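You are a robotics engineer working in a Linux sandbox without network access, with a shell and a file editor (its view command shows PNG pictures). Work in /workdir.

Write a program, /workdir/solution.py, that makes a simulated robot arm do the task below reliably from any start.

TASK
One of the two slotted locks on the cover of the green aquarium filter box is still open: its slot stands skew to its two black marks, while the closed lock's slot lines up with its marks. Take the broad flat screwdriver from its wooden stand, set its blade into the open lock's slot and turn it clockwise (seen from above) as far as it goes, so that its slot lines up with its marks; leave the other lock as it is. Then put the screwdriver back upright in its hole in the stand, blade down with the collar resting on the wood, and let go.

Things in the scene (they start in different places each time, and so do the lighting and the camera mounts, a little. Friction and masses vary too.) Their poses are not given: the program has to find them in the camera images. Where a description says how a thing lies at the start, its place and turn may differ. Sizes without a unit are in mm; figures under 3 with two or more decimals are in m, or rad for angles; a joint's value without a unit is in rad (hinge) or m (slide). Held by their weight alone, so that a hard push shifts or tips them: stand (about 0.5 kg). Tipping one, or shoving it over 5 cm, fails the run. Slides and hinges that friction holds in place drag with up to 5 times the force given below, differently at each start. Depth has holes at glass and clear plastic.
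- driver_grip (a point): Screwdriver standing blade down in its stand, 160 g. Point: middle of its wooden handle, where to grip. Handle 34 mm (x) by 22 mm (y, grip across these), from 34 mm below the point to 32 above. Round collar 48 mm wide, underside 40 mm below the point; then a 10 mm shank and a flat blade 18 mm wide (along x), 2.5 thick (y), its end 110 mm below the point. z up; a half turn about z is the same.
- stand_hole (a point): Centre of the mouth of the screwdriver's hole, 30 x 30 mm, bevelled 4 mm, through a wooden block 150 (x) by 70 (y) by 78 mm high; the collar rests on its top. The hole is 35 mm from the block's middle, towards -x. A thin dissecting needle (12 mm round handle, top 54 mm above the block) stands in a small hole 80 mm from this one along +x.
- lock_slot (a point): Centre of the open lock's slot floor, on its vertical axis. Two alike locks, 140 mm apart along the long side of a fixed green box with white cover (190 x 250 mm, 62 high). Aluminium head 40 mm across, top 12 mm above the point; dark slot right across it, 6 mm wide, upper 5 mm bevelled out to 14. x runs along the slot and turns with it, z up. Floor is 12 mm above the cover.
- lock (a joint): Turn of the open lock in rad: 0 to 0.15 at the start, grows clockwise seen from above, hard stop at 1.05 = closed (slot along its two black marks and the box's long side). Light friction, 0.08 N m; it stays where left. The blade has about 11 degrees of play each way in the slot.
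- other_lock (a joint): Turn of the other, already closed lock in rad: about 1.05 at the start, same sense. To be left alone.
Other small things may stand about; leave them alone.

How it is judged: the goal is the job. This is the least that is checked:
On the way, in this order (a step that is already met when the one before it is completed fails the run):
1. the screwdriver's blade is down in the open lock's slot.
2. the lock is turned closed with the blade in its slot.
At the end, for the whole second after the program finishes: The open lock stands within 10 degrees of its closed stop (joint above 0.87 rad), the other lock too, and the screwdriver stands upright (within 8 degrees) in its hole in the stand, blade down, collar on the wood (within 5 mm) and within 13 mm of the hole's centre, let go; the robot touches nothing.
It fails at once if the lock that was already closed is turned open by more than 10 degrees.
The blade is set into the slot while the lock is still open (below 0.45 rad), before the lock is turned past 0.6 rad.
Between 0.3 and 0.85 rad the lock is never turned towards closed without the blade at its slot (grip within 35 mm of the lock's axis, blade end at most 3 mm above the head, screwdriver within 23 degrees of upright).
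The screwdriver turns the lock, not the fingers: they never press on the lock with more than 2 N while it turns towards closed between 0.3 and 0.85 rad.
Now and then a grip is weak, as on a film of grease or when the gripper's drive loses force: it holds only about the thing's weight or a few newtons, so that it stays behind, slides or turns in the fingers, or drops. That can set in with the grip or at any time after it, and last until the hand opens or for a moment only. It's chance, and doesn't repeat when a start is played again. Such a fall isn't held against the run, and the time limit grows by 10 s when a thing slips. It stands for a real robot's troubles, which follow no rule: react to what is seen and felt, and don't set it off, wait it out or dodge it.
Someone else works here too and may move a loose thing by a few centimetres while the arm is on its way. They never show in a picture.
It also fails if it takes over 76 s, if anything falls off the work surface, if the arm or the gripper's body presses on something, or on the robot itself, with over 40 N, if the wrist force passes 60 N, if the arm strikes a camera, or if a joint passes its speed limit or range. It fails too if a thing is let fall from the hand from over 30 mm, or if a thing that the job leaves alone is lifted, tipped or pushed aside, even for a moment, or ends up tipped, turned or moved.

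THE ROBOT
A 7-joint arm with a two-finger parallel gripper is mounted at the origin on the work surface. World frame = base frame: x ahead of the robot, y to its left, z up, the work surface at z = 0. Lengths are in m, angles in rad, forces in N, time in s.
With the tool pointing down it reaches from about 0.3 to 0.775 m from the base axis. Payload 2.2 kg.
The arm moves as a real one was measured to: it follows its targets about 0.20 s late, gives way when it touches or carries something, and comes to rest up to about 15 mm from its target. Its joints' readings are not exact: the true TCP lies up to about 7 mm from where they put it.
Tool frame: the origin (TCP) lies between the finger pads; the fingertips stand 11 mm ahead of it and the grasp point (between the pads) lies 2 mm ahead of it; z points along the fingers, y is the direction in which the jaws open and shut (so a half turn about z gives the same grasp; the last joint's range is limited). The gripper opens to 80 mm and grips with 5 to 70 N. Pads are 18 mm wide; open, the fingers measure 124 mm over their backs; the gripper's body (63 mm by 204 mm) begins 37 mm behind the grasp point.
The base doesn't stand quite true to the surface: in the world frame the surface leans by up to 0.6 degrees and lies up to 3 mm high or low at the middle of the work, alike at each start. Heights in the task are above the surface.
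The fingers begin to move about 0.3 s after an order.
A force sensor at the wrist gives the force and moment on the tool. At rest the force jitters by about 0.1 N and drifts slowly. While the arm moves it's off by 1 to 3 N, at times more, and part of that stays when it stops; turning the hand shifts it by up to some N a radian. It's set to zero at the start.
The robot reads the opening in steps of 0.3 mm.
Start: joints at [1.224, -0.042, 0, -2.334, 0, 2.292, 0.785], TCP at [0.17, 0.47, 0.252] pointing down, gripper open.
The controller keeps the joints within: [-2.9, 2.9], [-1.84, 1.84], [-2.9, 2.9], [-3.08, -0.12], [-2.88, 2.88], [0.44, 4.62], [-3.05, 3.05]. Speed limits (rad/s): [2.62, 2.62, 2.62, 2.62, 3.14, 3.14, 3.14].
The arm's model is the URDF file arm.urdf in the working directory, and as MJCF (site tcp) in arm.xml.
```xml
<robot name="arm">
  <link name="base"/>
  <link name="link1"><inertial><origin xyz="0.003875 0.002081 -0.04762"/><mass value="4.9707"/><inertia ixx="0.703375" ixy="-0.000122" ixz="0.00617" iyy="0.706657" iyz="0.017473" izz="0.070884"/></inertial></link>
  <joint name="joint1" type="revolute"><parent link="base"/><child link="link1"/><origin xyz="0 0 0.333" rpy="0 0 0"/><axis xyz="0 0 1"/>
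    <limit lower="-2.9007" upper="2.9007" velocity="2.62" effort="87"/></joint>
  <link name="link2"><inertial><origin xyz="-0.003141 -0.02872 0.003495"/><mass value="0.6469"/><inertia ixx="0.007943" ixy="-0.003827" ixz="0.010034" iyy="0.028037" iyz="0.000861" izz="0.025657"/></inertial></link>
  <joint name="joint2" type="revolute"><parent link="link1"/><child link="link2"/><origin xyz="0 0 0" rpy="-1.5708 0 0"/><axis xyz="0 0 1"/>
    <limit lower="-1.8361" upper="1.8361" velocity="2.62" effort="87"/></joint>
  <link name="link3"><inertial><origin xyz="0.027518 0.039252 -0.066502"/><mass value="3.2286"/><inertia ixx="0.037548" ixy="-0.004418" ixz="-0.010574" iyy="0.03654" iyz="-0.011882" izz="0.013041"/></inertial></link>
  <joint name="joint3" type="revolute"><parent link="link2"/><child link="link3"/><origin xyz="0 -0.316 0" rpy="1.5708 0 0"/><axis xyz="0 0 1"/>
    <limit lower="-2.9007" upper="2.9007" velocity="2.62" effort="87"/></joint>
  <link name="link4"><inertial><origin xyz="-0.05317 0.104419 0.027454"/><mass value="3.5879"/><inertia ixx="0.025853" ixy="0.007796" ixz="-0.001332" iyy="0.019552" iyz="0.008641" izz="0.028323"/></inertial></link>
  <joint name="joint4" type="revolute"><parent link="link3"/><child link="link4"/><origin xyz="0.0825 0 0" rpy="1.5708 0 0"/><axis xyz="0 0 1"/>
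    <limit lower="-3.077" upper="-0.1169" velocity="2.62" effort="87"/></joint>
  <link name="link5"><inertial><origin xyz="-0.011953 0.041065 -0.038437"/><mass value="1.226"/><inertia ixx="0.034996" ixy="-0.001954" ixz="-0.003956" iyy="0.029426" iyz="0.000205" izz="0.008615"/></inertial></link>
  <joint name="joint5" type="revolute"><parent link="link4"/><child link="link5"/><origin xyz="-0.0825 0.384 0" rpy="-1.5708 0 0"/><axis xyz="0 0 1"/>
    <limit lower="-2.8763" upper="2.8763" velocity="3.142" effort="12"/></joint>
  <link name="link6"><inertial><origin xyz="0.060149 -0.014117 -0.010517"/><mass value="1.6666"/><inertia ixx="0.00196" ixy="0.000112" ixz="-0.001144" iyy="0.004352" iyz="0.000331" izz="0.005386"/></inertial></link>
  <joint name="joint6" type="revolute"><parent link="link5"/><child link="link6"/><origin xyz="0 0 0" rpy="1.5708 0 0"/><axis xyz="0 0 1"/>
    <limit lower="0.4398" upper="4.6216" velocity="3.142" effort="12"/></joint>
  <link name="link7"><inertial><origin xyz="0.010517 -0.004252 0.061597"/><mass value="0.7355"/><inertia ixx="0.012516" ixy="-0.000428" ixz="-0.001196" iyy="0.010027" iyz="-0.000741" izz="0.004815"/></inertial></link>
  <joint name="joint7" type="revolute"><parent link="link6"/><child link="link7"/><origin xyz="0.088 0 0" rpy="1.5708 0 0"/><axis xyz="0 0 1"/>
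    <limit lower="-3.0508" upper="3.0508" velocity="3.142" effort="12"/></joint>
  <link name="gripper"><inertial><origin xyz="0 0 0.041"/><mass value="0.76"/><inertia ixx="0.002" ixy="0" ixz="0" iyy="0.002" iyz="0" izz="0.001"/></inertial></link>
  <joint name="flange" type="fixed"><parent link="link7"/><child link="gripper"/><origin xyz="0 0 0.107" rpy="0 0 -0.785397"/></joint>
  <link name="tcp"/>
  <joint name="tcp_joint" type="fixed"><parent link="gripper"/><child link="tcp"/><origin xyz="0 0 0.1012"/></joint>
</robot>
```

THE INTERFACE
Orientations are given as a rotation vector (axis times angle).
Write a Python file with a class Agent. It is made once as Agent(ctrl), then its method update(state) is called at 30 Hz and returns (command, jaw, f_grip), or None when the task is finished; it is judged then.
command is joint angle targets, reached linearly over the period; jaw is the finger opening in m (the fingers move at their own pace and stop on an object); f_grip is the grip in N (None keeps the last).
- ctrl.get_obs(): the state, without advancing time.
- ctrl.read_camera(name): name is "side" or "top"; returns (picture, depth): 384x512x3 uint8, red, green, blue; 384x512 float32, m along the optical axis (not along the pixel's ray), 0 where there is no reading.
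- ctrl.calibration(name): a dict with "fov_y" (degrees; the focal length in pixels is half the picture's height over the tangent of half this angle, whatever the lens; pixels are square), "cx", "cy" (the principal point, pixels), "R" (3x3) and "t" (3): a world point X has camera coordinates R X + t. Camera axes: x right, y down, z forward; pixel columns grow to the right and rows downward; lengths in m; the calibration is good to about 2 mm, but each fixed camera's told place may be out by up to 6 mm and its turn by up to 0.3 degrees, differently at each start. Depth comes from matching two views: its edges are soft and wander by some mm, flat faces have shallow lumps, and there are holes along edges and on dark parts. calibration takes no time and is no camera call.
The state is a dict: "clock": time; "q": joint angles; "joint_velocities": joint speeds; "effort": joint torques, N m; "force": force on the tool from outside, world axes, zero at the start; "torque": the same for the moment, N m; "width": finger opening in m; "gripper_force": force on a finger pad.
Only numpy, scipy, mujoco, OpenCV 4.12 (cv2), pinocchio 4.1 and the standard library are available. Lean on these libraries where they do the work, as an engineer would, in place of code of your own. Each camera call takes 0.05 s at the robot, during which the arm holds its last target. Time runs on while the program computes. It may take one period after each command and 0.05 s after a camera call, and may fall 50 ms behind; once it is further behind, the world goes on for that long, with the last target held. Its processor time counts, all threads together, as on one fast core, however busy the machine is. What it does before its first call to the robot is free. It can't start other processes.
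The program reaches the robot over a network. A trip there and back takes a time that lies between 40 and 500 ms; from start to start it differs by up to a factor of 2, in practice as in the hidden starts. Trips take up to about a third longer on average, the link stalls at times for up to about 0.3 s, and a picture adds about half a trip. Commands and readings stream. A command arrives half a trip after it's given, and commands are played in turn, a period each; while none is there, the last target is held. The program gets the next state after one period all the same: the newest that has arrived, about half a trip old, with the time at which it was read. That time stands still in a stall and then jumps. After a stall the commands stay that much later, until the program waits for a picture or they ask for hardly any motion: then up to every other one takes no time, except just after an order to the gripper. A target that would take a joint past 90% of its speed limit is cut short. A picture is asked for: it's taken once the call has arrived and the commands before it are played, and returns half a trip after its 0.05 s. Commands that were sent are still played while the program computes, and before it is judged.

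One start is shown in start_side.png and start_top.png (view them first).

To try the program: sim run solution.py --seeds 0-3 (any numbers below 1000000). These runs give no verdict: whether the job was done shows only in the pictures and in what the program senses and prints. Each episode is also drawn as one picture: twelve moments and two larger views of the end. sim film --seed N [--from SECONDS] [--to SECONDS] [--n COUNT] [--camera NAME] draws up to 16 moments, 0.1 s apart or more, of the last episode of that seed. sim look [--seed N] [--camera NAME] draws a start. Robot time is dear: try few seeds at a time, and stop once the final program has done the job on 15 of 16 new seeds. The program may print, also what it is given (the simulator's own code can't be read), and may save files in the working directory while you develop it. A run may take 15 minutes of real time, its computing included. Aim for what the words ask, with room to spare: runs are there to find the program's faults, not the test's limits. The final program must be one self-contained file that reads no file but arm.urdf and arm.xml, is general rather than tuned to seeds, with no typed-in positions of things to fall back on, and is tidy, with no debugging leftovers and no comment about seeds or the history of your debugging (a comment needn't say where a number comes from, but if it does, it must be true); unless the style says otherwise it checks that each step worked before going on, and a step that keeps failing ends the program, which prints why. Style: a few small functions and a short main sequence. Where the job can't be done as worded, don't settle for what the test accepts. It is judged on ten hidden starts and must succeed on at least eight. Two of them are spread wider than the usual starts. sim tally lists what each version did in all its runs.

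View /workdir/start_side.png

View /workdir/start_top.png

```bash
cd /workdir; ls -la; cat arm.xml; sim --help; nproc; python -V
```

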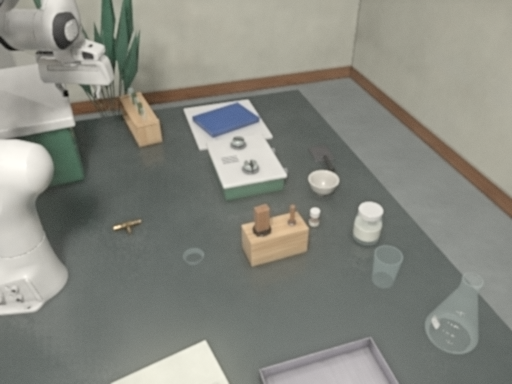

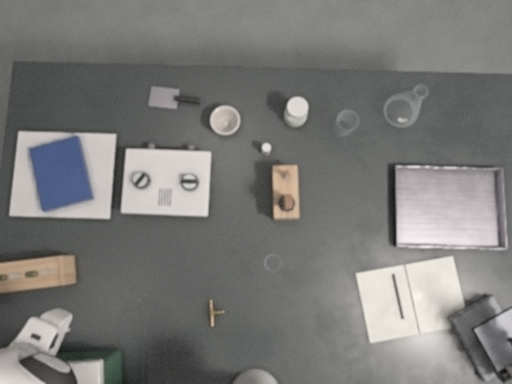

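```text
total 488
drwxr-xr-x  3 agent agent   4096 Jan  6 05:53 .
drwxr-xr-x 23 root  root    4096 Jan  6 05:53 ..
-rw-r--r--  1 agent agent   3568 Jan  1  1970 arm.urdf
-rw-r--r--  1 agent agent   2538 Jan  1  1970 arm.xml
drwxr-xr-x  2 agent agent   4096 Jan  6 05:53 pics
-rw-r--r--  1 agent agent 233816 Jan  1  1970 start_side.png
-rw-r--r--  1 agent agent 238970 Jan  1  1970 start_top.png
<mujoco model="arm">
  <compiler angle="radian" eulerseq="XYZ"/>
  <worldbody>
    <body name="link1" pos="0 0 0.333" euler="0 0 0">
      <joint name="joint1" axis="0 0 1" range="-2.9007 2.9007" armature="0.17"/>
      <inertial pos="0.003875 0.002081 -0.04762" mass="4.9707" fullinertia="0.703375 0.706657 0.070884 -0.000122 0.00617 0.017473"/>
      <body name="link2" pos="0 0 0" euler="-1.5708 0 0">
        <joint name="joint2" axis="0 0 1" range="-1.8361 1.8361" armature="0.142"/>
        <inertial pos="-0.003141 -0.02872 0.003495" mass="0.6469" fullinertia="0.007943 0.028037 0.025657 -0.003827 0.010034 0.000861"/>
        <body name="link3" pos="0 -0.316 0" euler="1.5708 0 0">
          <joint name="joint3" axis="0 0 1" range="-2.9007 2.9007" armature="0.112"/>
          <inertial pos="0.027518 0.039252 -0.066502" mass="3.2286" fullinertia="0.037548 0.03654 0.013041 -0.004418 -0.010574 -0.011882"/>
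          <body name="link4" pos="0.0825 0 0" euler="1.5708 0 0">
            <joint name="joint4" axis="0 0 1" range="-3.077 -0.1169" armature="0.115"/>
            <inertial pos="-0.05317 0.104419 0.027454" mass="3.5879" fullinertia="0.025853 0.019552 0.028323 0.007796 -0.001332 0.008641"/>
            <body name="link5" pos="-0.0825 0.384 0" euler="-1.5708 0 0">
              <joint name="joint5" axis="0 0 1" range="-2.8763 2.8763" armature="0.0456"/>
              <inertial pos="-0.011953 0.041065 -0.038437" mass="1.226" fullinertia="0.034996 0.029426 0.008615 -0.001954 -0.003956 0.000205"/>
              <body name="link6" pos="0 0 0" euler="1.5708 0 0">
                <joint name="joint6" axis="0 0 1" range="0.4398 4.6216" armature="0.0421"/>
                <inertial pos="0.060149 -0.014117 -0.010517" mass="1.6666" fullinertia="0.00196 0.004352 0.005386 0.000112 -0.001144 0.000331"/>
                <body name="link7" pos="0.088 0 0" euler="1.5708 0 0">
                  <joint name="joint7" axis="0 0 1" range="-3.0508 3.0508" armature="0.0293"/>
                  <inertial pos="0.010517 -0.004252 0.061597" mass="0.7355" fullinertia="0.012516 0.010027 0.004815 -0.000428 -0.001196 -0.000741"/>
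                  <body name="gripper" pos="0 0 0.107" euler="0 0 -0.785397">
                    <inertial pos="0 0 0.041" mass="0.76" diaginertia="0.002 0.002 0.001"/>
                    <site name="tcp" pos="0 0 0.1012"/>
                  </body>
                </body>
              </body>
            </body>
          </body>
        </body>
      </body>
    </body>
  </worldbody>
</mujoco>usage: sim [-h] {run,look,film,tally} ...

positional arguments:
  {run,look,film,tally}

options:
  -h, --help            show this help message and exit
4
Python 3.13.15
```

```bash
cd /workdir; sim run --help; sim look --help; sim film --help; sim tally --help; ls pics
mkdir -p data; cat > grab.py <<'E'
import numpy as np, pickle, os, time
class Agent:
    def __init__(s, ctrl):
        s.c=ctrl
    def update(s, st):
        d={}
        for n in ('top','side'):
            d[n]=[s.c.read_camera(n) for _ in range(3)]
            d[n+'_cal']=s.c.calibration(n)
        d['st']=st
        print(st, s.c.get_obs()['clock'], d['top_cal'], d['side_cal'])
        k=len(os.listdir('data'))
        pickle.dump(d,open('data/g%02d_%d.pkl'%(k,os.getpid()),'wb'))
        return None
E
sim run grab.py --seeds 0-3; ls data pics
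```

```text
usage: sim run [-h] [--seeds SEEDS] [--film] program

positional arguments:
  program

options:
  -h, --help     show this help message and exit
  --seeds SEEDS
  --film
usage: sim look [-h] [--seed SEED] [--camera CAMERA]

options:
  -h, --help       show this help message and exit
  --seed SEED
  --camera CAMERA
usage: sim film [-h] [--seed SEED] [--from START] [--to STOP] [--n N]
                [--camera CAMERA]

options:
  -h, --help       show this help message and exit
  --seed SEED
  --from START
  --to STOP
  --n N
  --camera CAMERA
usage: sim tally [-h] [program]

positional arguments:
  program

options:
  -h, --help  show this help message and exit
seed 0: ran (2.78 s, 0.06 s of it while the program computed)
  peaks (forces smoothed over 0.04 s; joint_speed as a share of its limit): {'wrist_N': 0.03, 'joint_speed': 0.0}
  printed:
    {'clock': 0.0, 'q': array([ 1.22388962e+00, -4.28358389e-02,  1.19560331e-04, -2.33456726e+00,
           -5.82490523e-08,  2.29248354e+00,  7.85419572e-01]), 'joint_velocities': array([-0.00160237, -0.00088136, -0.00129607, -0.00065614,  0.00063626,
            0.00216141,  0.00022939]), 'effort': array([ -0.09912979, -26.51975532,  -0.12817337,  20.73841167,
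             0.47117497,   2.25429788,   0.02999311]), 'force': array([0., 0., 0.]), 'torque': array([-0.00150537, -0.00097373, -0.00226432]), 'gripper_force': 0.0, 'width': 0.080384} 1.425 {'fov_y': 48.71279532353291, 'cx': 253.4661935775626, 'cy': 190.87685195350488, 'R': array([[-0.00731215, -0.99996639,  0.00370946],
           [-0.99046656,  0.00673229, -0.1375888 ],
           [ 0.1375592 , -0.00468016, -0.99048249]]), 't': array([0.00226728, 0.56739052, 1.1942744 ])} {'fov_y': 45.64033375775898, 'cx': 259.47802369063305, 'cy': 197.58461126089693, 'R': array([[ 0.9573439 , -0.28893118,  0.00338157],
           [-0.17602446, -0.59243994, -0.78614904],
           [ 0.22914635,  0.75201974, -0.61802772]]), 't': array([-0.53300597,  0.19962078,  1.09176045])}
seed 1: ran (2.34 s)
  peaks (forces smoothed over 0.04 s; joint_speed as a share of its limit): {'wrist_N': 0.03, 'joint_speed': 0.0}
  printed:
    {'clock': 0.0, 'q': array([ 1.22390209e+00, -4.28244150e-02,  1.02176276e-04, -2.33457967e+00,
            3.46306254e-06,  2.29251651e+00,  7.85394933e-01]), 'joint_velocities': array([-0.00136728, -0.00028431,  0.00177115,  0.00073465,  0.00083807,
            0.00094111,  0.00068998]), 'effort': array([ -0.09748696, -26.5075311 ,  -0.12229674,  20.75296325,
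             0.48206416,   2.25899284,   0.02980171]), 'force': array([0., 0., 0.]), 'torque': array([ 0.00223445, -0.00511233,  0.00151253]), 'gripper_force': 0.0, 'width': 0.080384} 1.0083 {'fov_y': 48.71279532353291, 'cx': 253.4661935775626, 'cy': 190.87685195350488, 'R': array([[-2.03152837e-02, -9.99793358e-01, -7.28020366e-04],
           [-9.89161948e-01,  2.02051581e-02, -1.45431744e-01],
           [ 1.45416401e-01, -2.23435708e-03, -9.89368019e-01]]), 't': array([0.02296875, 0.56155439, 1.21395426])} {'fov_y': 45.64033375775898, 'cx': 259.47802369063305, 'cy': 197.58461126089693, 'R': array([[ 0.95060175, -0.30943322, -0.0246455 ],
           [-0.21280786, -0.5918392 , -0.77745687],
           [ 0.22598481,  0.74429661, -0.6284532 ]]), 't': array([-0.51959834,  0.2243202 ,  1.09371546])}
seed 2: ran (2.87 s)
  peaks (forces smoothed over 0.04 s; joint_speed as a share of its limit): {'wrist_N': 0.03, 'joint_speed': 0.0}
  printed:
    {'clock': 0.0, 'q': array([ 1.22391886e+00, -4.28239884e-02,  1.10193492e-04, -2.33456842e+00,
           -1.00989523e-05,  2.29252651e+00,  7.85403241e-01]), 'joint_velocities': array([ 0.00100747,  0.00035712,  0.00099881, -0.00182818,  0.00063961,
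            0.0001208 ,  0.00019303]), 'effort': array([-9.93503245e-02, -2.65187515e+01, -1.40566816e-01,  2.07382783e+01,
            4.74523925e-01,  2.25512752e+00,  1.67706716e-02]), 'force': array([0., 0., 0.]), 'torque': array([ 0.00056274,  0.00293585, -0.00159897]), 'gripper_force': 0.0, 'width': 0.080384} 1.5 {'fov_y': 48.71279532353291, 'cx': 253.4661935775626, 'cy': 190.87685195350488, 'R': array([[ 0.0121607 , -0.99951092,  0.02881022],
           [-0.98992517, -0.01609889, -0.14067335],
           [ 0.14106836, -0.02680927, -0.98963679]]), 't': array([-0.01110103,  0.56866325,  1.22188343])} {'fov_y': 45.64033375775898, 'cx': 259.47802369063305, 'cy': 197.58461126089693, 'R': array([[ 0.95049344, -0.31067001,  0.00680863],
           [-0.19533679, -0.61438552, -0.76444357],
           [ 0.24167282,  0.72526862, -0.64465469]]), 't': array([-0.54377783,  0.20747327,  1.09957367])}
seed 3: ran (2.38 s)
  peaks (forces smoothed over 0.04 s; joint_speed as a share of its limit): {'wrist_N': 0.03, 'joint_speed': 0.0}
  printed:
    {'clock': 0.0, 'q': array([ 1.22390677e+00, -4.28262313e-02,  9.77431629e-05, -2.33456984e+00,
            2.02401173e-05,  2.29250994e+00,  7.85407171e-01]), 'joint_velocities': array([ 1.68288672e-04,  6.74415626e-04, -2.81892811e-04, -1.45386233e-03,
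           -1.39273084e-04, -1.25738874e-03, -1.66242678e-05]), 'effort': array([ -0.08693954, -26.51353138,  -0.13418468,  20.72711452,
             0.47420612,   2.26222277,   0.03235296]), 'force': array([0., 0., 0.]), 'torque': array([-0.00148713, -0.00206737, -0.00316137]), 'gripper_force': 0.0, 'width': 0.080384} 1.0417 {'fov_y': 48.71279532353291, 'cx': 253.4661935775626, 'cy': 190.87685195350488, 'R': array([[ 0.02325437, -0.99971297, -0.00576231],
           [-0.99346999, -0.02246439, -0.1118603 ],
           [ 0.11169875,  0.00832592, -0.99370723]]), 't': array([0.01282181, 0.54656374, 1.23475516])} {'fov_y': 45.64033375775898, 'cx': 259.47802369063305, 'cy': 197.58461126089693, 'R': array([[ 0.95290018, -0.30321153,  0.00663409],
           [-0.18411147, -0.59571107, -0.78181282],
           [ 0.24100666,  0.74376816, -0.62347791]]), 't': array([-0.51992387,  0.20661098,  1.07337482])}
4 run
data:
g00_943.pkl
g01_947.pkl
g02_945.pkl
g03_944.pkl

pics:
```

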